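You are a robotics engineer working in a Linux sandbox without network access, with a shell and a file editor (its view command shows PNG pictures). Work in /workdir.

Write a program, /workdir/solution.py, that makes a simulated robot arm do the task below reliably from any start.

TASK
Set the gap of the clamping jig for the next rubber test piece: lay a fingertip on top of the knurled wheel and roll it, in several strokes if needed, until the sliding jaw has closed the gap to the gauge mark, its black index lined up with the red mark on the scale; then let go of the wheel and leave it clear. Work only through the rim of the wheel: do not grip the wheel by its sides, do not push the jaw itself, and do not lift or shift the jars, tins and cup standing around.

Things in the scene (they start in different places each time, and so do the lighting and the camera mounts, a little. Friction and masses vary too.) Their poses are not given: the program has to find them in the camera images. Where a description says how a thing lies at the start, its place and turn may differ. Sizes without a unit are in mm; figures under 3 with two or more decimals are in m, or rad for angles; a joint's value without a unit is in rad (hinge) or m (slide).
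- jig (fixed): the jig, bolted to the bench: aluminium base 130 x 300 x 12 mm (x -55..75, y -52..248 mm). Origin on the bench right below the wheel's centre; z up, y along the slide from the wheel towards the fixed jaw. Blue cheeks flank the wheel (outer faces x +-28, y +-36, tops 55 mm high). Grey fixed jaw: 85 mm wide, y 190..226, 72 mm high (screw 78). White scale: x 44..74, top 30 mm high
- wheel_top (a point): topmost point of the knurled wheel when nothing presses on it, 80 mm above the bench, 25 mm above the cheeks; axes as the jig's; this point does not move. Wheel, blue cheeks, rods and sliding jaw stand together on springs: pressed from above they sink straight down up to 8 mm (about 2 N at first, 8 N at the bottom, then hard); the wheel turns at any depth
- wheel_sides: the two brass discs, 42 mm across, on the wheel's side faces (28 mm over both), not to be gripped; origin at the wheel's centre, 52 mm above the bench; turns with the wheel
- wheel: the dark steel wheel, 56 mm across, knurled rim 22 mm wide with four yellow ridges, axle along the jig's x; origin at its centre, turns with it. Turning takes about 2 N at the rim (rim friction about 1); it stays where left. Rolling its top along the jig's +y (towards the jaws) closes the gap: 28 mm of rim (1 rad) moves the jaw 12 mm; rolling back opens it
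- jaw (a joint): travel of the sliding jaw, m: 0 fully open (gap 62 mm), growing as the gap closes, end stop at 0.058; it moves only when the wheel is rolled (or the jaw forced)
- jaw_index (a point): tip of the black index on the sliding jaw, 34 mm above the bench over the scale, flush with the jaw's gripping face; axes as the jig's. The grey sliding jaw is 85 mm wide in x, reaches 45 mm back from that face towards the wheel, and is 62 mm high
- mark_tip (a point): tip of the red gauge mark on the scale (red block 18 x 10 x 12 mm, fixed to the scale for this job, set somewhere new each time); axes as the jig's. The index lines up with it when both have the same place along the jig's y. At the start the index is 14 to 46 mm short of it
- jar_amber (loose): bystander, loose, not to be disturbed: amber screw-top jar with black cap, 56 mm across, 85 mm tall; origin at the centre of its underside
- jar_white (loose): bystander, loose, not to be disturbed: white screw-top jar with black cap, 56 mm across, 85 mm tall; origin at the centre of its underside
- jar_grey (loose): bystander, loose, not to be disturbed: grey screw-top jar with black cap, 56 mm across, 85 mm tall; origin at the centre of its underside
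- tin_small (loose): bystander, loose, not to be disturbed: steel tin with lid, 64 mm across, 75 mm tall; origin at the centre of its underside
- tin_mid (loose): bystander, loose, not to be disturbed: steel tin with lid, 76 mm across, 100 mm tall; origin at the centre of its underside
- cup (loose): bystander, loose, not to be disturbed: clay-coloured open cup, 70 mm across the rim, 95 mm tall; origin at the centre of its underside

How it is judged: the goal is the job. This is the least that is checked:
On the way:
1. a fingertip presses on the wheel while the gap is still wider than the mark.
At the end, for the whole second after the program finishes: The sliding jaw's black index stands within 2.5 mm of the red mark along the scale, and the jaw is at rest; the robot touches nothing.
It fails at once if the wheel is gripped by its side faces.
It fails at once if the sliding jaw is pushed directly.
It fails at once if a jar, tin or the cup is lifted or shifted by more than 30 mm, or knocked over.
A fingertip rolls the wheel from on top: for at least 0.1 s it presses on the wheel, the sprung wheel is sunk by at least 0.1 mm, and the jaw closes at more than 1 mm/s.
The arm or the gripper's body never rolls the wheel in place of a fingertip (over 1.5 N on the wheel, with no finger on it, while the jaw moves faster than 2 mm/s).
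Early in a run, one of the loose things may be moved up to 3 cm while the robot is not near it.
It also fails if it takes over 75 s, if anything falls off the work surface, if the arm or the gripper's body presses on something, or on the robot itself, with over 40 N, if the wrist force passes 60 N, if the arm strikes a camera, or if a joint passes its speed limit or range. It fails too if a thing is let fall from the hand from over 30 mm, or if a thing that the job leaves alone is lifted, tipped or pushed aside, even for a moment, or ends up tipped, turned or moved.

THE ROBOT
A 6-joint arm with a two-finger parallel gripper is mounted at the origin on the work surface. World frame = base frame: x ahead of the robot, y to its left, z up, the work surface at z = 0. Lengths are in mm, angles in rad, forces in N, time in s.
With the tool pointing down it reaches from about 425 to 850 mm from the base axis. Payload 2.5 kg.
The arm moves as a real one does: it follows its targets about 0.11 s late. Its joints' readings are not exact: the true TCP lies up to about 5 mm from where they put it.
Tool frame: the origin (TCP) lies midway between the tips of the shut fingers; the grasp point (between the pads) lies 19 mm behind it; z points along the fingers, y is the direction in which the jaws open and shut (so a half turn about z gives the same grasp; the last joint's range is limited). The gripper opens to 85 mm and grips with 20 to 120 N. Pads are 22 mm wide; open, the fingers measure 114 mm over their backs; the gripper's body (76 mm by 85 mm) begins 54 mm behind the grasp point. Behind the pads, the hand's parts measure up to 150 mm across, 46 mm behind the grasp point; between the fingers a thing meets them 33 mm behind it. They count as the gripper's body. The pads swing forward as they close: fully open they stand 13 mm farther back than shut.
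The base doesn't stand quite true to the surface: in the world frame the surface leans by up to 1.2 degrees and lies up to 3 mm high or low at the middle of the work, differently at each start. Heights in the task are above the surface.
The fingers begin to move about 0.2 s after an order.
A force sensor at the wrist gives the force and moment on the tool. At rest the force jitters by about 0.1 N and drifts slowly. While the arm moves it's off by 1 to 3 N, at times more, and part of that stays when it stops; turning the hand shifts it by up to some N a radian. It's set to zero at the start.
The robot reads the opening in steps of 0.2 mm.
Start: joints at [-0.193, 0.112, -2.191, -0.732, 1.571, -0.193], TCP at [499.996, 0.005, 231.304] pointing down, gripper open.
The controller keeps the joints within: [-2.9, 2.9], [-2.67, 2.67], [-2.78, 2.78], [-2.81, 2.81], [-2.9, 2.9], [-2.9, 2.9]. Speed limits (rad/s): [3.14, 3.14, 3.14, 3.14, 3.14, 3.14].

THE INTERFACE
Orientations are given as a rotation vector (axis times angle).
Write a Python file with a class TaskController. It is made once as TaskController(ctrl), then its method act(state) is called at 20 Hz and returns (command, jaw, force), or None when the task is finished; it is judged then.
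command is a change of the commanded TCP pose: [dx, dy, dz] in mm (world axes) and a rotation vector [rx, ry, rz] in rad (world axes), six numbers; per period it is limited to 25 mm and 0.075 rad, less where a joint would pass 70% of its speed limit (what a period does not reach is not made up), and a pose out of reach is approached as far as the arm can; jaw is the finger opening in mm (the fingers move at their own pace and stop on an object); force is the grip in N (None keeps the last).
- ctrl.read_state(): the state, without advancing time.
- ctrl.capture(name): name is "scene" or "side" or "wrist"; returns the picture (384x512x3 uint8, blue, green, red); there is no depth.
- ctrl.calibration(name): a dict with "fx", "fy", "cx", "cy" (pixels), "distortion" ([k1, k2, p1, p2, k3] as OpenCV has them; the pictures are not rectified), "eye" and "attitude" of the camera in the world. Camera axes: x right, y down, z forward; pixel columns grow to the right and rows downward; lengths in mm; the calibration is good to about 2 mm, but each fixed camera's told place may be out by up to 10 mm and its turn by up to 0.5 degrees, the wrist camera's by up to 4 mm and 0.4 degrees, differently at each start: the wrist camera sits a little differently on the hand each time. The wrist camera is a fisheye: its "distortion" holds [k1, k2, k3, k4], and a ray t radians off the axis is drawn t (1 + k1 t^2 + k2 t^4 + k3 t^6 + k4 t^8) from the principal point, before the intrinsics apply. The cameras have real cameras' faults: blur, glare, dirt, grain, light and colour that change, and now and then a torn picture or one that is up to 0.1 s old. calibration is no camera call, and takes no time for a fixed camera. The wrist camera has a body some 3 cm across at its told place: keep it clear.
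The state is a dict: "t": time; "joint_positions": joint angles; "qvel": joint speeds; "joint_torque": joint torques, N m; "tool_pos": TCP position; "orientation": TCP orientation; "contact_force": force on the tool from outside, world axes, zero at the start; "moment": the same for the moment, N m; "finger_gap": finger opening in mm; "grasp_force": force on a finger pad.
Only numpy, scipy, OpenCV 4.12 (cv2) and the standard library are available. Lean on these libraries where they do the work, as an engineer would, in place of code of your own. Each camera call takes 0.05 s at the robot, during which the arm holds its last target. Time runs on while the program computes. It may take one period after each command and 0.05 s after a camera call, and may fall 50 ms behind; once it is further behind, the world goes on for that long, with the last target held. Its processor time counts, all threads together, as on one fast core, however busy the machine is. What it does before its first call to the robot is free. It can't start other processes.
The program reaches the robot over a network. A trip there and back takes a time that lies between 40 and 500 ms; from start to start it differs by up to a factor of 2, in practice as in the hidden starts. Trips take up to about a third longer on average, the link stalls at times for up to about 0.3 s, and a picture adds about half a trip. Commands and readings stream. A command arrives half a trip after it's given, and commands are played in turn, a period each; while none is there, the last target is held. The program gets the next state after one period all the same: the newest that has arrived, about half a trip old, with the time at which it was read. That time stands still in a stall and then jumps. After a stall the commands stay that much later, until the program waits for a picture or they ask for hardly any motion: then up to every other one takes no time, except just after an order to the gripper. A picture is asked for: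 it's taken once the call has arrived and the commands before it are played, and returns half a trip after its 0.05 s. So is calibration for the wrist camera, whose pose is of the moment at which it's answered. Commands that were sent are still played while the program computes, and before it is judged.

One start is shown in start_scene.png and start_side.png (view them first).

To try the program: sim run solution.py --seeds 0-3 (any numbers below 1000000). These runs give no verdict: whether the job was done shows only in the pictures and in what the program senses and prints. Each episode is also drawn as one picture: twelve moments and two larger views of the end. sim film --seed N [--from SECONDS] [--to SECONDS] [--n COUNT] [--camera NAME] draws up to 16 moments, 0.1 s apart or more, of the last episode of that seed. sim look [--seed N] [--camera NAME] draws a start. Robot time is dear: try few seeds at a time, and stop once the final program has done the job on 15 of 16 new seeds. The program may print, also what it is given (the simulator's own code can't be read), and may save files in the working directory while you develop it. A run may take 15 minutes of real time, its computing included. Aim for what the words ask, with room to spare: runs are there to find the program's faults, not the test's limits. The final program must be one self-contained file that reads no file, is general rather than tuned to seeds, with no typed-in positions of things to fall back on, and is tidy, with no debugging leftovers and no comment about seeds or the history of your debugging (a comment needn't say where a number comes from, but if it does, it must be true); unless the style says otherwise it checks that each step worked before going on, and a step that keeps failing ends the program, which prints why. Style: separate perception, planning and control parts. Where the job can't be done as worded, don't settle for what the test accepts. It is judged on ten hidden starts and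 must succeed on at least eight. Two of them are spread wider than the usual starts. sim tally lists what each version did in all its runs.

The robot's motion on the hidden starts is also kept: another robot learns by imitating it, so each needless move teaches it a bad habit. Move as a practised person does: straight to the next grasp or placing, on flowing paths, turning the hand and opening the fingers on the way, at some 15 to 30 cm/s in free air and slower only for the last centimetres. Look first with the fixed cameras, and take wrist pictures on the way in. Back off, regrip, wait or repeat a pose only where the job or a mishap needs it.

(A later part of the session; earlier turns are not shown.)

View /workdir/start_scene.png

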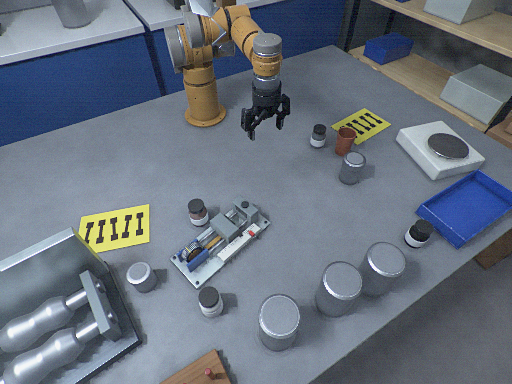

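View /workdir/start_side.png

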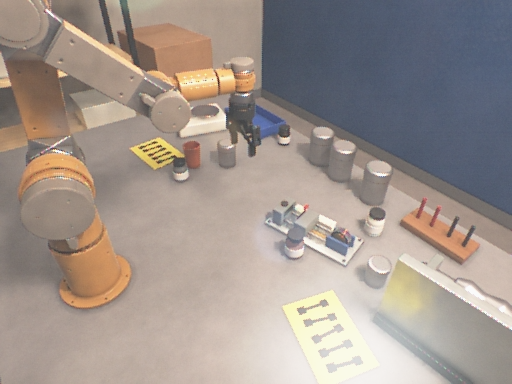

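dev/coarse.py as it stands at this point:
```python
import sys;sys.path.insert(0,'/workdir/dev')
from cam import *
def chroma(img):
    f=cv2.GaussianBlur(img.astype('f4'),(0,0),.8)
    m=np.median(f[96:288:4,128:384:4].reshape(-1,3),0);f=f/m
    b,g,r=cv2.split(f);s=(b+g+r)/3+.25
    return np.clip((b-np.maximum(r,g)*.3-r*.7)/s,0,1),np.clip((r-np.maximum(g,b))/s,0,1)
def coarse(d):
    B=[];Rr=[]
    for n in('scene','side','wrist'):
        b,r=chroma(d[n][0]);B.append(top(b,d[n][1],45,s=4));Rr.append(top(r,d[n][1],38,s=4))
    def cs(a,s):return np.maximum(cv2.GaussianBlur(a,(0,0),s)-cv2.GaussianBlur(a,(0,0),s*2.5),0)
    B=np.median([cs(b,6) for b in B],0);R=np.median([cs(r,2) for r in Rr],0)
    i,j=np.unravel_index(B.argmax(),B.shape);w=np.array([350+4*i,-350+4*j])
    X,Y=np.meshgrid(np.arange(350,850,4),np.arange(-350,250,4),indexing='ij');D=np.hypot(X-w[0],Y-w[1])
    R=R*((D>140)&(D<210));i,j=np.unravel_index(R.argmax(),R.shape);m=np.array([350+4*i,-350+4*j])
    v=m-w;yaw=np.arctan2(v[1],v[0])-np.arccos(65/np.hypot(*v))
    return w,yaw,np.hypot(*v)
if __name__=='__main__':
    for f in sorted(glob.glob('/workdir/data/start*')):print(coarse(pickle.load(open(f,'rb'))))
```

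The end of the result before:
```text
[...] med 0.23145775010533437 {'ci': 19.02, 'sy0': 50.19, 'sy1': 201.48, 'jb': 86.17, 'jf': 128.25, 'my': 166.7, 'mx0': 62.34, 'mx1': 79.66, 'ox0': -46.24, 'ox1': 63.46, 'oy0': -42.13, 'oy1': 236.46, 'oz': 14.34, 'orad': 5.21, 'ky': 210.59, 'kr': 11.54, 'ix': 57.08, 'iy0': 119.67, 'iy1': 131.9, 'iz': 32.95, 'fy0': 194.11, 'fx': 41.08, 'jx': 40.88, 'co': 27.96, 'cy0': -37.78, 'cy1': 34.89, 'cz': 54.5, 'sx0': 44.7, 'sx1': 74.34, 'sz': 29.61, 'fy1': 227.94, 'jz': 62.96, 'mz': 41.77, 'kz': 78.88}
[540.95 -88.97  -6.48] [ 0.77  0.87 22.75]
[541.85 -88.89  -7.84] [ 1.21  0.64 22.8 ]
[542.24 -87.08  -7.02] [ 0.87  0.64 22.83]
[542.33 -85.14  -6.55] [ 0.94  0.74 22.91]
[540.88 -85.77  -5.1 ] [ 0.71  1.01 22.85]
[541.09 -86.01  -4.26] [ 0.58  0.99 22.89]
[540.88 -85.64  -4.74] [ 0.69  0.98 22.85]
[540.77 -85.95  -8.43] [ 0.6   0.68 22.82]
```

```bash
cd /workdir; cat > solution.py <<'E'
"""Set the jig's gap by rolling its knurled wheel with the shut fingertips.

Perception  finds the jig by its blue cheeks and red mark, then fits an edge model of
            it to the pictures; the fit also tells where the jaw and the mark stand.
Planning    splits the remaining travel into strokes and shapes the fingertip's paths.
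Control     plays the paths, feels the wheel, and checks every stroke in a picture.

Lengths are in mm, forces in N, times in s.
"""
import itertools
from dataclasses import dataclass

import cv2
import numpy as np
from scipy.interpolate import BPoly
from scipy.ndimage import maximum_filter
from scipy.optimize import least_squares
from scipy.spatial.transform import Rotation

cv2.setNumThreads(1)

PERIOD = 0.05

WHEEL_RADIUS = 28.0
WHEEL_TOP = 80.0
JAW_PER_RIM = 12.0 / 28.0
FACE_RANGE = (128.0, 186.0)     # travel of the jaw's gripping face along the jig's y
MARK_RANGE = (138.0, 190.0)
MARK_X = 70.0
SPRING_PRELOAD = 2.0
SPRING_RATE = 0.75
TIP_HALF_LENGTH = 7.0           # flat end of the shut fingers, along the stroke


class Failure(Exception):
    """A step that keeps failing."""


@dataclass(frozen=True)
class Pose:
    rotation: Rotation
    origin: np.ndarray

    def apply(self, points):
        return self.rotation.apply(points) + self.origin

    def inverse(self):
        rotation = self.rotation.inv()
        return Pose(rotation, -rotation.apply(self.origin))

    def __mul__(self, other):
        return Pose(self.rotation * other.rotation, self.apply(other.origin))


def make_pose(rotation_vector, origin):
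    return Pose(Rotation.from_rotvec(np.array(rotation_vector)), np.array(origin, float))


def hand_pose(state):
    return make_pose(state["orientation"], state["tool_pos"])


# ============================================================================ perception

class View:
    """A picture, balanced so that the bench reads 1, and the camera that took it."""

    def __init__(self, picture, calibration, camera=None, hand=None):
        bench = np.median(picture[64:256:4, 96:416:4].reshape(-1, 3), axis=0)
        self.image = picture.astype(np.float32) / np.maximum(bench, 1).astype(np.float32)
        self.matrix = np.array([[calibration["fx"], 0, calibration["cx"]],
                                [0, calibration["fy"], calibration["cy"]],
                                [0, 0, 1.0]])
        self.distortion = np.array(calibration["distortion"], float)
        self.camera = camera or make_pose(calibration["attitude"], calibration["eye"])
        self.hand = hand

    def project(self, points):
        local = self.camera.inverse().apply(points)
        local[:, 2] = np.maximum(local[:, 2], 1.0)
        lens = cv2.fisheye if len(self.distortion) == 4 else cv2
        pixels, _ = lens.projectPoints(local[:, None], np.zeros(3), np.zeros(3),
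                                       self.matrix, self.distortion)
        return pixels[:, 0]

    def sample(self, pixels):
        """Colours at a rows x columns array of pixel positions."""
        return cv2.remap(self.image, pixels.astype(np.float32), None, cv2.INTER_LINEAR,
                         borderMode=cv2.BORDER_REPLICATE)

    def frames(self, pixels):
        return ((pixels > 4) & (pixels < np.array(self.image.shape[1::-1]) - 5)).all(axis=1)


def blueness(colours):
    blue, green, red = np.moveaxis(colours, -1, 0)
    return np.clip((blue - 0.3 * green - 0.7 * red) / (colours.mean(axis=-1) + 0.25), 0, 1)


def redness(colours):
    blue, green, red = np.moveaxis(colours, -1, 0)
    return np.clip((red - np.maximum(blue, green)) / (colours.mean(axis=-1) + 0.25), 0, 1)


# Edge models are arrays of samples, each a point and the edge's direction there.

def line(start, end, spacing):
    start, end = np.array(start, float), np.array(end, float)
    length = np.linalg.norm(end - start)
    points = np.linspace(start, end, max(int(length / spacing), 2) + 2)[1:-1]
    return np.hstack([points, np.tile((end - start) / length, (len(points), 1))])


def rectangle(x0, x1, y0, y1, z, spacing):
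    corners = [(x0, y0, z), (x1, y0, z), (x1, y1, z), (x0, y1, z)]
    return np.vstack([line(corners[i - 1], corners[i], spacing) for i in range(4)])


def circle(x, y, z, radius, count):
    angle = np.linspace(0, 2 * np.pi, count, endpoint=False)
    cos, sin = np.cos(angle), np.sin(angle)
    return np.c_[x + radius * cos, y + radius * sin, np.full(count, z), -sin, cos, 0 * sin]


def hidden(points, eye, boxes):
    """Which points lie behind one of the boxes (x0, x1, y0, y1, z0, z1), seen from eye."""
    rays = eye - points
    rays = rays / np.linalg.norm(rays, axis=1, keepdims=True) + 1e-9
    starts = (points + 1.5 * rays)[:, None]
    low = (boxes[:, 0::2] + 0.3 - starts) / rays[:, None]
    high = (boxes[:, 1::2] - 0.3 - starts) / rays[:, None]
    enter, leave = np.minimum(low, high).max(axis=2), np.maximum(low, high).min(axis=2)
    return (leave > np.maximum(enter, 0)).any(axis=1)


class JigModel:
    """The jig's edges. Parameters: origin, two tilts and yaw (degrees), jaw face, mark."""

    FACE, MARK = 6, 7
    FIXED_EDGES = np.vstack([
        rectangle(-55, 75, -52, 248, 12, 7),                    # base
        rectangle(19, 28, -36.5, 35.5, 55, 5),                  # cheeks
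        rectangle(-28, -19, -36.5, 35.5, 55, 5),
        rectangle(44.3, 74.3, 50.2, 200.8, 30, 6),              # scale
        rectangle(-41, 41, 193.3, 227, 72, 7),                  # fixed jaw
        circle(0, 210, 78.3, 11.5, 12),                         # its screw
        *[circle(x, y, 14.2, 5, 10) for x in (-46, 63.3) for y in (-41.7, 236)],
    ])
    JAW_EDGES = np.vstack([
        rectangle(-41, 41, -44.2, -1.8, 62.5, 5),
        line((44, -10, 34), (56, -10, 34), 2.5),                # index
        line((44, 0.8, 34), (56, 0.8, 34), 2.5),
    ])
    MARK_EDGES = rectangle(61.5, 79, -5, 5, 42, 2.2)
    EDGES = np.vstack([FIXED_EDGES, JAW_EDGES, MARK_EDGES])
    PART = np.repeat([0, FACE, MARK], [len(FIXED_EDGES), len(JAW_EDGES), len(MARK_EDGES)])
    HAND_BOXES = np.array([(-13, 13, -10, 10, -50, 1), (-13, 13, -17, 17, -50, -8),
                           (-22, 22, -68, 68, -130, -42)], float)

    @staticmethod
    def pose(params):
        return Pose(Rotation.from_euler("xyz", params[3:6], degrees=True), params[:3])

    def local_points(self, params):
        points = self.EDGES[:, :3].copy()
        for part in (self.FACE, self.MARK):
            points[self.PART == part, 1] += params[part]
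        return points

    def edges(self, params):
        pose = self.pose(params)
        return pose.apply(self.local_points(params)), pose.rotation.apply(self.EDGES[:, 3:])

    def visible(self, view, params):
        face, mark = params[self.FACE], params[self.MARK]
        boxes = np.array([(19, 28, -36, 35, 12, 55), (-28, -19, -36, 35, 12, 55),
                          (-14, 14, -27, 27, 24, 68), (-11, 11, -18, 18, 24, 80),
                          (44, 74, 50, 200, 12, 30), (-42.5, 42.5, 190, 226, 12, 72),
                          (-42.5, 42.5, face - 45, face, 16, 62),
                          (61.5, 79, mark - 5, mark + 5, 30, 42)])
        pose, points, eye = self.pose(params), self.local_points(params), view.camera.origin
        covered = hidden(points, pose.inverse().apply(eye), boxes)
        if view.hand is not None:
            to_hand = view.hand.inverse()
            covered |= hidden((to_hand * pose).apply(points), to_hand.apply(eye),
                              self.HAND_BOXES)
        return ~covered


class PadModel:
    """Edges of the two wide-open pads. Parameters: their shift in the hand's frame."""

    def __init__(self, hand, opening):
        self.hand = hand
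        tip, inner, outer = -13.0, opening / 2, opening / 2 + 7.3
        self.samples = np.vstack([edge for s in (-1, 1) for edge in (
            line((11, s * inner, tip), (-11, s * inner, tip), 1.5),
            line((11, s * inner, tip), (11, s * outer, tip), 0.8),
            line((11, s * outer, tip), (11, s * outer, tip - 9), 1.5),
            line((-11, s * inner, tip), (-11, s * inner, tip - 28), 2.0))])

    def edges(self, params):
        return (self.hand.apply(self.samples[:, :3] + params),
                self.hand.rotation.apply(self.samples[:, 3:]))

    def visible(self, view, params):
        return np.ones(len(self.samples), bool)


class EdgeScan:
    """Contrast along the normal of each visible model edge, out to reach pixels."""

    STEP = 0.5
    FAINT = 0.04

    def __init__(self, view, model, params, reach):
        points, directions = model.edges(params)
        pixels = view.project(points)
        self.used = model.visible(view, params) & view.frames(pixels)
        if self.used.sum() < 30:
            self.used[:] = True
        points, directions, pixels = points[self.used], directions[self.used], pixels[self.used]
        along = view.project(points + 0.5 * directions) - pixels
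        along /= np.linalg.norm(along, axis=1, keepdims=True) + 1e-9
        normal = along[:, ::-1] * (-1, 1)

        nudged = [model.edges(params + 0.1 * unit)[0][self.used] for unit in np.eye(len(params))]
        motion = view.project(np.vstack(nudged)).reshape(len(params), -1, 2) - pixels
        self.jacobian = (motion * normal).sum(axis=2).T / 0.1

        offsets = np.arange(-reach - 1, reach + 1.01, self.STEP)
        across = pixels[:, None] + offsets[:, None] * normal[:, None]
        colours = sum(view.sample(across + k * along[:, None]) for k in (-1, 0, 1)) / 3
        change = (colours[:, 4:] - colours[:, :-4]) * np.float32([0.5, 0.8, 0.5])
        self.contrast = np.linalg.norm(change, axis=2)
        self.offsets = offsets[2:-2]
        self.reach = reach

    def best_change(self, changes):
        """The parameter change, among those offered, that lays the model on most edges."""
        support = self.contrast / (self.contrast + 4 * self.FAINT)
        shifts = changes.astype(np.float32) @ self.jacobian.T.astype(np.float32)
        columns = (shifts + self.reach) / self.STEP
        rows = np.broadcast_to(np.arange(len(support), dtype=np.float32), columns.shape)
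        scores = cv2.remap(support, columns, rows, cv2.INTER_NEAREST).sum(axis=1)
        return changes[scores.argmax()]

    def nearest_edges(self):
        """Offset of the strongest nearby edge at each sample, and whether there is one."""
        weighted = self.contrast * np.exp(-0.5 * (self.offsets / self.reach) ** 2)
        peak = weighted[:, 1:-1].argmax(axis=1) + 1
        before, at, after = (self.contrast[np.arange(len(peak)), peak + k] for k in (-1, 0, 1))
        fraction = 0.5 * (before - after) / np.minimum(before - 2 * at + after, -1e-6)
        found = (at > self.FAINT) & (abs(fraction) < 1.5)
        return self.offsets[peak] + self.STEP * np.clip(fraction, -1.5, 1.5), found


def search(view, model, params, spans, reach):
    """Try a grid of changes; spans maps a parameter's index to (half range, step)."""
    axes = [np.arange(-half, half + step / 2, step) for half, step in spans.values()]
    grid = np.stack(np.meshgrid(*axes), axis=-1).reshape(-1, len(axes))
    changes = np.zeros((len(grid), len(params)))
    changes[:, list(spans)] = grid
    return params + EdgeScan(view, model, params, reach).best_change(changes)


def refine(view, model, params, slack, reaches=(3, 2, 2)):
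    """Robust fit to the nearest edges, each parameter held loosely within its slack.

    Returns the parameters and, per sample, 1 on an edge, 0 off it and nan out of sight.
    """
    start, hold = params, np.diag(1 / np.array(slack, float))
    for reach in reaches:
        scan = EdgeScan(view, model, params, reach)
        offsets, found = scan.nearest_edges()
        matrix = np.vstack([scan.jacobian[found], hold])
        wanted = np.r_[offsets[found], hold @ (start - params)]
        change = least_squares(lambda x: matrix @ x - wanted, np.zeros(len(params)),
                               jac=lambda x: matrix.copy(), loss="soft_l1", f_scale=reach / 8,
                               x_scale="jac", ftol=1e-3, max_nfev=12).x
        params = params + change
    matched = np.full(len(scan.used), np.nan)
    matched[scan.used] = found & (abs(offsets - scan.jacobian @ change) < 0.8)
    return params, matched


def share(matched):
    """Share of the samples in sight that lie on an edge; 0 if most are out of sight."""
    seen = ~np.isnan(matched)
    return matched[seen].mean() if seen.mean() > 0.4 else 0.0


def colour_spots(views, colour, height, size):
    """(strength, place) of spots of a colour and size on which the cameras agree."""
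    low, high, cell = np.array([250.0, -550.0]), np.array([950.0, 550.0]), 4
    xs, ys = (np.arange(a, b + 1, 5 * cell) for a, b in zip(low, high))
    nodes = np.array([(x, y, height) for x in xs for y in ys])
    fine = np.float32(np.dstack(np.meshgrid(np.arange(0, len(ys) - 1, 0.2),
                                            np.arange(0, len(xs) - 1, 0.2))))
    maps = []
    for view in views:
        pixels = np.float32(view.project(nodes)).reshape(len(xs), len(ys), 2)
        plan = colour(view.sample(cv2.remap(pixels, fine, None, cv2.INTER_LINEAR)))
        spot, ground = (cv2.GaussianBlur(plan, (0, 0), k * size / cell) for k in (1, 2.5))
        maps.append(np.maximum(spot - ground, 0))
    agreed = np.median(maps, axis=0) + 0.2 * np.mean(maps, axis=0)
    peaks = np.argwhere((agreed == maximum_filter(agreed, 9)) & (agreed > 0.003))
    return [(agreed[tuple(peak)], low + cell * peak) for peak in peaks]


def jig_guesses(views):
    """Jig parameters from pairs of a blue and a red spot, the likeliest first."""
    guesses = []
    for (blue, cheeks), (red, mark) in itertools.product(
            colour_spots(views, blueness, 45, 22), colour_spots(views, redness, 38, 7)):
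        dx, dy = mark - cheeks
        distance = np.hypot(dx, dy)
        if 130 < distance < 215:
            yaw = np.arctan2(dy, dx) - np.arccos(MARK_X / distance)
            origin = cheeks - 8 * np.array([-np.sin(yaw), np.cos(yaw)])
            mark_y = np.sqrt(distance ** 2 - MARK_X ** 2) + 8
            guesses.append((blue * red, np.r_[origin, 0, 0, 0, np.degrees(yaw),
                                              FACE_RANGE[0] + 5, mark_y]))
    return [params for _, params in sorted(guesses, key=lambda guess: -guess[0])]


@dataclass(frozen=True)
class Sighting:
    params: np.ndarray
    jig_fit: float
    jaw_fit: float
    mark_fit: float

    @property
    def pose(self):
        return JigModel.pose(self.params)

    @property
    def remaining(self):
        """How far the index is short of the mark."""
        return self.params[JigModel.MARK] - self.params[JigModel.FACE]

    @property
    def located(self):
        return self.jig_fit > 0.55

    @property
    def readable(self):
        return self.located and self.jaw_fit > 0.4 and self.mark_fit > 0.3


class Perception:
    def __init__(self, ctrl):
        self.ctrl = ctrl
        self.jig = JigModel()
        self.wrist_calibration = None
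        self.mount = None

    def survey(self):
        """Find the jig from the start pose, and place the wrist camera on the hand."""
        for _ in range(3):
            scene, side = (View(self.ctrl.capture(name), self.ctrl.calibration(name))
                           for name in ("scene", "side"))
            wrist = self.calibrated_wrist_view()
            for guess in jig_guesses([scene, side, wrist])[:4]:
                for view in (wrist, scene):
                    sighting = self.fit(view, self.align(view, guess))
                    if sighting.located:
                        return sighting
        raise Failure("the jig was not found in the pictures")

    def inspect(self, last):
        """Measure the jig, the jaw and the mark in a wrist picture."""
        for _ in range(4):
            picture = self.ctrl.capture("wrist")
            view = self.wrist_view(picture, hand_pose(self.ctrl.read_state()))
            sighting = self.fit(view, search(view, self.jig, last.params,
                                             {0: (6, 1), 1: (6, 1)}, reach=10))
            if not sighting.readable:
                sighting = self.fit(view, self.align(view, last.params))
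            if sighting.readable:
                return sighting
        raise Failure("the jaw and the mark cannot be made out in the wrist pictures")

    def wrist_view(self, picture, hand):
        return View(picture, self.wrist_calibration, hand * self.mount, hand)

    def calibrated_wrist_view(self):
        """A wrist view, with the camera's told mount corrected by where the pads appear."""
        self.wrist_calibration = told = self.ctrl.calibration("wrist")
        state = self.ctrl.read_state()
        hand = hand_pose(state)
        self.mount = hand.inverse() * make_pose(told["attitude"], told["eye"])
        pads = PadModel(hand, state["finger_gap"])
        for _ in range(3):
            picture = self.ctrl.capture("wrist")
            view = self.wrist_view(picture, hand)
            shift = search(view, pads, np.zeros(3), dict.fromkeys(range(3), (9, 1)), reach=22)
            shift, matched = refine(view, pads, shift, (3, 3, 3))
            if share(matched) > 0.6:
                self.mount = Pose(self.mount.rotation, self.mount.origin - shift)
                return self.wrist_view(picture, hand)
        raise Failure("the fingertips cannot be made out in the wrist pictures")

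    def align(self, view, params):
        """Slide and turn a rough guess onto the jig's edges."""
        params = search(view, self.jig, params, {0: (24, 3), 1: (24, 3), 5: (10, 1)}, reach=40)
        return search(view, self.jig, params,
                      {0: (6, 1.5), 1: (6, 1.5), 2: (8, 4), 5: (2, 0.5)}, reach=16)

    def fit(self, view, params):
        params, _ = refine(view, self.jig, params, (9, 9, 5, 1, 1, 3, 9, 9), reaches=(3,))
        params[JigModel.MARK] = self.find_mark(view, params)
        params[JigModel.FACE] = self.find_face(view, params)
        params, matched = refine(view, self.jig, params, (9, 9, 5, 1, 1, 3, 9, 9))
        return Sighting(params, *(share(matched[JigModel.PART == part])
                                  for part in (0, JigModel.FACE, JigModel.MARK)))

    @staticmethod
    def sweep(view, params, points, places):
        """Colours at jig-frame points as they are slid to each of the places along y."""
        slid = np.array(points, float) + np.outer(places, (0, 1, 0))[:, None]
        pixels = view.project(JigModel.pose(params).apply(slid.reshape(-1, 3)))
        return view.sample(pixels.reshape(len(places), -1, 2))

    def find_mark(self, view, params):
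        places = np.arange(*MARK_RANGE, 0.5)
        block = list(itertools.product((65, 70, 75), (-6, -3, 0, 3, 6), (37,)))
        return places[redness(self.sweep(view, params, block, places)).sum(axis=1).argmax()]

    def find_face(self, view, params):
        """Where the jaw's two top edges and the dark index show best together."""
        places = np.arange(FACE_RANGE[0] - 3, FACE_RANGE[1] + 3, 0.5)

        def colours(xs, ys, z):
            return self.sweep(view, params, list(itertools.product(xs, ys, (z,))), places)

        score = np.zeros(len(places))
        xs = np.linspace(-36, 36, 9)
        for y in (-44.2, -1.8):
            step = colours(xs, (y + 1.5,), 62.5) - colours(xs, (y - 1.5,), 62.5)
            contrast = np.linalg.norm(step, axis=2)
            score += (contrast / (contrast + 0.25)).mean(axis=1)
        index = colours((49, 52, 54), (-8, -5, -2), 34).mean(axis=(1, 2))
        return places[(score + 2 * (1 - index / np.median(index))).argmax()]


# ============================================================================== planning

TOLERANCE = 1.0                 # index to mark
MAX_ANGLE = np.radians(35)      # of the contact, either side of the wheel's top
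MAX_STROKE = 2 * (TIP_HALF_LENGTH + WHEEL_RADIUS * MAX_ANGLE)
PRESS_DEPTH = 5.0
CLEARANCE = 12.0                # above the wheel, between strokes
PARK_CLEARANCE = 25.0
FREE_SPEED, NEAR_SPEED, ROLL_SPEED = 220.0, 80.0, 55.0
TURN_SPEED = 0.7                # rad/s


def next_stroke(remaining):
    """Signed rim travel of the next of equal strokes, and whether it is the last."""
    rim = remaining / JAW_PER_RIM
    count = max(np.ceil(abs(rim) / MAX_STROKE), 1)
    return rim / count, count == 1


def on_rim(travel, lift):
    """Jig-frame TCP, lift above the rim, travel along the rim from the wheel's top.

    The flat fingertip passes level over the top; either side of it, the fingertip's
    edge rides round with the rim.
    """
    flat = np.clip(travel, -TIP_HALF_LENGTH, TIP_HALF_LENGTH)
    angle = (travel - flat) / WHEEL_RADIUS
    return np.stack([0 * angle, flat + WHEEL_RADIUS * np.sin(angle),
                     WHEEL_TOP - WHEEL_RADIUS * (1 - np.cos(angle)) + lift], axis=-1)


def above_rim(travel, clearance):
    return np.array([0, on_rim(travel, 0)[1], WHEEL_TOP + clearance])


def working_attitude(jig):
    """Pointing down, the fingers in line with the slide, the camera over the scale."""
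    across = jig.rotation.apply((1, 0, 0))
    return Rotation.from_euler("xz", (np.pi, np.arctan2(across[1], across[0])))


def progress(duration):
    """Share of a move done after each period, from rest to rest."""
    time = np.linspace(0, 1, int(np.ceil(duration / PERIOD)) + 1)[1:]
    return time ** 2 * (3 - 2 * time)


def curve(controls, speed, least_time):
    """Points, one a period, along the Bezier curve with these control points."""
    points = BPoly(np.array(controls)[:, None], (0, 1))(np.linspace(0, 1, 60))
    covered = np.r_[0, np.linalg.norm(np.diff(points, axis=0), axis=1).cumsum()]
    steps = covered[-1] * progress(max(covered[-1] / speed, least_time))
    return np.column_stack([np.interp(steps, covered, axis) for axis in points.T])


def approach_path(start, goal, turn):
    """Through free air, arriving from above."""
    over_goal = goal + (0, 0, 0.5 * max(start[2] - goal[2], 0))
    return curve([start, over_goal, goal], FREE_SPEED, turn / TURN_SPEED)


def landing_path(start, goal):
    """Onto the wheel, the last stretch straight down so that it does not turn."""
    over_goal = np.r_[goal[:2], start[2]]
    return curve([start, over_goal, over_goal, over_goal, goal], 0.5 * NEAR_SPEED, 0.3)


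def rolling_path(jig, stroke, depth):
    travel = stroke * (progress(max(abs(stroke) / ROLL_SPEED, 0.35)) - 0.5)
    return jig.apply(on_rim(travel, -depth))


def leaving_path(start, goal):
    """Straight up off the wheel, then over to the goal."""
    over_start = np.r_[start[:2], goal[2]]
    return curve([start, over_start, over_start, over_start, goal], NEAR_SPEED, 0.4)


# =============================================================================== control

class TaskController:
    START = Pose(Rotation.from_rotvec((np.pi, 0, 0)), np.array([499.996, 0.005, 231.304]))
    GRIP = 40.0
    FORCE_LIMIT = 25.0
    MAX_STROKES = 10
    TIME_LIMIT = 65.0

    def __init__(self, ctrl):
        self.ctrl = ctrl
        self.perception = Perception(ctrl)
        self.target = self.START
        self.depth = PRESS_DEPTH
        self.free_force = np.zeros(3)
        self.state = None
        self.steps = self.run()

    def act(self, state):
        self.state = state
        command = next(self.steps, None)
        return None if command is None else (command, 0.0, self.GRIP)

    def run(self):
        try:
            yield from self.set_gap()
        except Failure as failure:
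            print(f"Stopped: {failure}.")
            if self.target is not self.START:
                start = self.target.origin
                yield from self.follow(leaving_path(start, start + (0, 0, PARK_CLEARANCE)))
                yield from self.hold(0.2)

    def set_gap(self):
        sighting = self.perception.survey()
        stroke, _ = next_stroke(np.clip(sighting.remaining, 14, 46))
        yield from self.approach(sighting.pose, stroke)
        sighting = yield from self.look(sighting)
        jig = sighting.pose

        idle_strokes = 0
        for count in range(self.MAX_STROKES):
            if self.state["t"] > self.TIME_LIMIT:
                break
            before = sighting.remaining
            stroke, last = next_stroke(before)
            expected = before - stroke * JAW_PER_RIM
            yield from self.press(jig, stroke, feel=count == 0 or idle_strokes > 0)
            yield from self.roll(jig, stroke)
            yield from self.leave(jig, above_rim(stroke / 2, PARK_CLEARANCE) if last else
                                  above_rim(-next_stroke(expected)[0] / 2, CLEARANCE))
            sighting = yield from self.look(sighting, expected)
            if abs(sighting.remaining) <= TOLERANCE:
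                print(f"Gap set in {count + 1} stroke(s); the index is "
                      f"{abs(sighting.remaining):.1f} mm from the mark.")
                return
            if (before - sighting.remaining) / (before - expected) > 0.4:
                idle_strokes = 0
            else:
                idle_strokes += 1
                jig = sighting.pose
            if idle_strokes == 4:
                raise Failure("the jaw does not follow the wheel")
        raise Failure(f"the index is still {sighting.remaining:.1f} mm short of the mark")

    def approach(self, jig, stroke):
        attitude = working_attitude(jig)
        turn = (attitude * self.target.rotation.inv()).magnitude()
        goal = jig.apply(above_rim(-stroke / 2, PARK_CLEARANCE))
        yield from self.follow(approach_path(self.target.origin, goal, turn), attitude)

    def look(self, last, expected=None):
        """Measure with the hand at rest; a surprising reading gets a second picture."""
        yield from self.hold(0.2)
        sighting = self.perception.inspect(last)
        if expected is not None and abs(sighting.remaining - expected) > 4:
            sighting = self.perception.inspect(sighting)
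        self.state = self.ctrl.read_state()
        self.free_force = np.array(self.state["contact_force"])
        return sighting

    def press(self, jig, stroke, feel):
        """Lay the fingertips on the wheel; if feel, set the depth by the springs' force."""
        for _ in range(5):
            goal = jig.apply(on_rim(-stroke / 2, -self.depth))
            yield from self.follow(landing_path(self.target.origin, goal), working_attitude(jig))
            if not feel:
                return
            yield from self.settle()
            if self.state["finger_gap"] > 3:
                raise Failure("the fingers did not shut")
            sunk = (self.load()[2] - SPRING_PRELOAD) / SPRING_RATE
            if abs(sunk - PRESS_DEPTH) < 2:
                return
            self.depth += np.clip(PRESS_DEPTH - sunk, -3, 3)
        raise Failure("the wheel's springs were not felt under the fingertips")

    def roll(self, jig, stroke):
        for command in self.follow(rolling_path(jig, stroke, self.depth)):
            if np.linalg.norm(self.load()) > self.FORCE_LIMIT:
                self.depth -= 2
                return
            yield command

    def leave(self, jig, goal):
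        yield from self.follow(leaving_path(self.target.origin, jig.apply(goal)))

    def load(self):
        return self.state["contact_force"] - self.free_force

    def settle(self):
        """Hold until the readings, which come late, show the hand at its target."""
        for _ in range(int(1.5 / PERIOD)):
            if (abs(self.state["tool_pos"][2] - self.target.origin[2]) < 0.8
                    or np.linalg.norm(self.load()) > 0.5 * self.FORCE_LIMIT):
                return
            yield np.zeros(6)

    def hold(self, duration):
        for _ in range(round(duration / PERIOD)):
            yield np.zeros(6)

    def follow(self, path, attitude=None):
        """Commands that take the TCP along the path, turning to the attitude on the way."""
        turn = np.zeros(3)
        if attitude is not None:
            turn = (attitude * self.target.rotation.inv()).as_rotvec()
        shares = np.diff(np.r_[0, progress((len(path) - 0.5) * PERIOD)])
        for point, part in zip(path, shares):
            command = np.r_[point - self.target.origin, part * turn]
            yield command
            self.target = Pose(Rotation.from_rotvec(command[3:]) * self.target.rotation, point)
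E
cat > dev/off.py <<'E'
import sys,glob,pickle,time;sys.path.insert(0,'/workdir')
from solution import *
np.set_printoptions(precision=2,suppress=True,linewidth=200)
class Fake:
    def __init__(s,d):s.d=d;s.n=0
    def capture(s,n):s.n+=1;return s.d[n][0]
    def calibration(s,n):return s.d[n][1]
    def read_state(s):return s.d['state']
def show(s):return f"{s.params} rem {s.remaining:.2f} fit {s.jig_fit:.2f} {s.jaw_fit:.2f} {s.mark_fit:.2f}"
if __name__=='__main__':
  for f in sorted(glob.glob('/workdir/data/start*')):
    d=pickle.load(open(f,'rb'));p=Perception(Fake(d));t=time.process_time();s=p.survey();print(show(s),p.mount.origin,time.process_time()-t,p.ctrl.n)
    vs=[View(*d[n]) for n in('scene','side')]+[p.calibrated_wrist_view()];g=jig_guesses(vs);print('  guess',len(g),g[0])
    for v in vs[:2]:print('    ',show(p.fit(v,p.align(v,g[0]))))
  d,pics,log,w,yaw=pickle.load(open(glob.glob('/workdir/data/probe1*')[0],'rb'));p=Perception(Fake(d));s=p.survey();print(show(s))
  for im,c,st in pics:
    p.ctrl=Fake({'wrist':(im,c),'state':st});t=time.process_time();print(show(p.inspect(s)),time.process_time()-t)
E
OMP_NUM_THREADS=1 python3 dev/off.py
```

```text
[ 542.13 -190.64  -13.89    0.63   -0.27    3.7   140.56  165.9 ] rem 25.34 fit 0.82 0.73 0.95 [  79.74    9.59 -139.17] 0.1443178879999999 3
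  guess 290 [ 563.72 -173.81    0.      0.      0.     12.4   133.    140.05]
     [ 541.9  -185.98  -18.5    -0.11   -0.8     4.45  141.07  163.93] rem 22.86 fit 0.84 0.82 0.64
     [ 558.6  -183.24  -15.69   -0.83   -0.82    3.76  181.76  160.49] rem -21.27 fit 0.71 0.90 0.95
[ 535.53 -201.88  -13.73    1.37   -0.35  -21.56  137.77  170.73] rem 32.97 fit 0.86 0.44 0.82 [  83.15    9.22 -141.02] 0.11874972000000006 3
  guess 298 [ 547.04 -181.43    0.      0.      0.    -21.73  133.    156.47]
     [ 532.52 -188.87  -13.96    1.19   -1.36  -21.3   136.42  169.32] rem 32.90 fit 0.79 0.88 0.95
     [ 551.51 -191.46   -1.74    0.51    0.35  -21.    136.8   164.05] rem 27.24 fit 0.79 0.96 0.82
[ 561.07 -205.59  -10.63    1.46    0.44  -25.05  137.26  173.73] rem 36.47 fit 0.86 0.68 0.73 [  82.34    8.51 -139.49] 0.12140866400000005 3
  guess 525 [ 575.23 -197.5     0.      0.      0.    -20.28  133.    153.26]
     [ 557.36 -202.88    3.35    0.63    0.07  -25.08  137.63  172.12] rem 34.49 fit 0.84 0.75 1.00
     [ 558.64 -206.61   -5.24    0.15    0.76  -25.09  137.23  166.34] rem 29.11 fit 0.74 0.90 0.68
[544.22 -87.47 -11.41   0.92   1.01  22.82 130.68 166.38] rem 35.71 fit 0.89 0.71 0.95 [  81.63   12.33 -139.99] 0.11358030600000002 3
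  guess 271 [532.49 -85.6    0.     0.     0.    18.11 133.   157.65]
     [546.21 -87.9  -11.02   0.29   0.13  23.13 129.57 157.22] rem 27.65 fit 0.76 0.95 0.91
     [548.7  -93.64  -7.74  -0.92   0.14  22.24 153.89 162.08] rem 8.19 fit 0.80 0.42 1.00
[544.22 -87.47 -11.41   0.92   1.01  22.82 130.68 166.38] rem 35.71 fit 0.89 0.71 0.95
[544.8  -88.8   -9.08   0.86   0.76  22.8  130.3  165.68] rem 35.38 fit 0.84 0.77 0.95 0.02075181699999984
[545.25 -89.15 -10.67   1.04   0.54  22.81 129.24 166.08] rem 36.84 fit 0.79 0.62 0.91 0.019626485999999943
[545.48 -87.36 -10.26   0.88   0.66  22.82 129.99 166.1 ] rem 36.11 fit 0.81 0.56 0.91 0.019339679
[545.84 -85.87 -10.05   1.16   0.59  22.94 130.48 165.81] rem 35.33 fit 0.84 0.65 0.86 0.018967513000000213
[544.73 -86.59  -8.9    1.09   0.96  22.8  130.51 166.51] rem 36.00 fit 0.86 0.69 0.86 0.019182745999999806
[545.07 -86.7   -8.28   1.15   1.33  22.89 129.54 166.65] rem 37.11 fit 0.84 0.69 0.77 0.01859724500000004
[545.02 -86.7   -8.15   1.09   0.99  22.79 130.78 166.31] rem 35.53 fit 0.81 0.56 0.77 0.018194848999999902
[544.87 -86.9   -8.08   1.14   1.15  22.8  130.69 166.15] rem 35.46 fit 0.86 0.62 0.77 0.018314430999999853
[545.09 -86.37  -8.05   0.99   0.9   22.81 130.3  166.1 ] rem 35.80 fit 0.82 0.60 0.82 0.018696622000000218
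[544.78 -86.5   -8.62   1.12   0.95  22.8  130.35 166.2 ] rem 35.85 fit 0.88 0.71 0.77 0.018046196999999875
```

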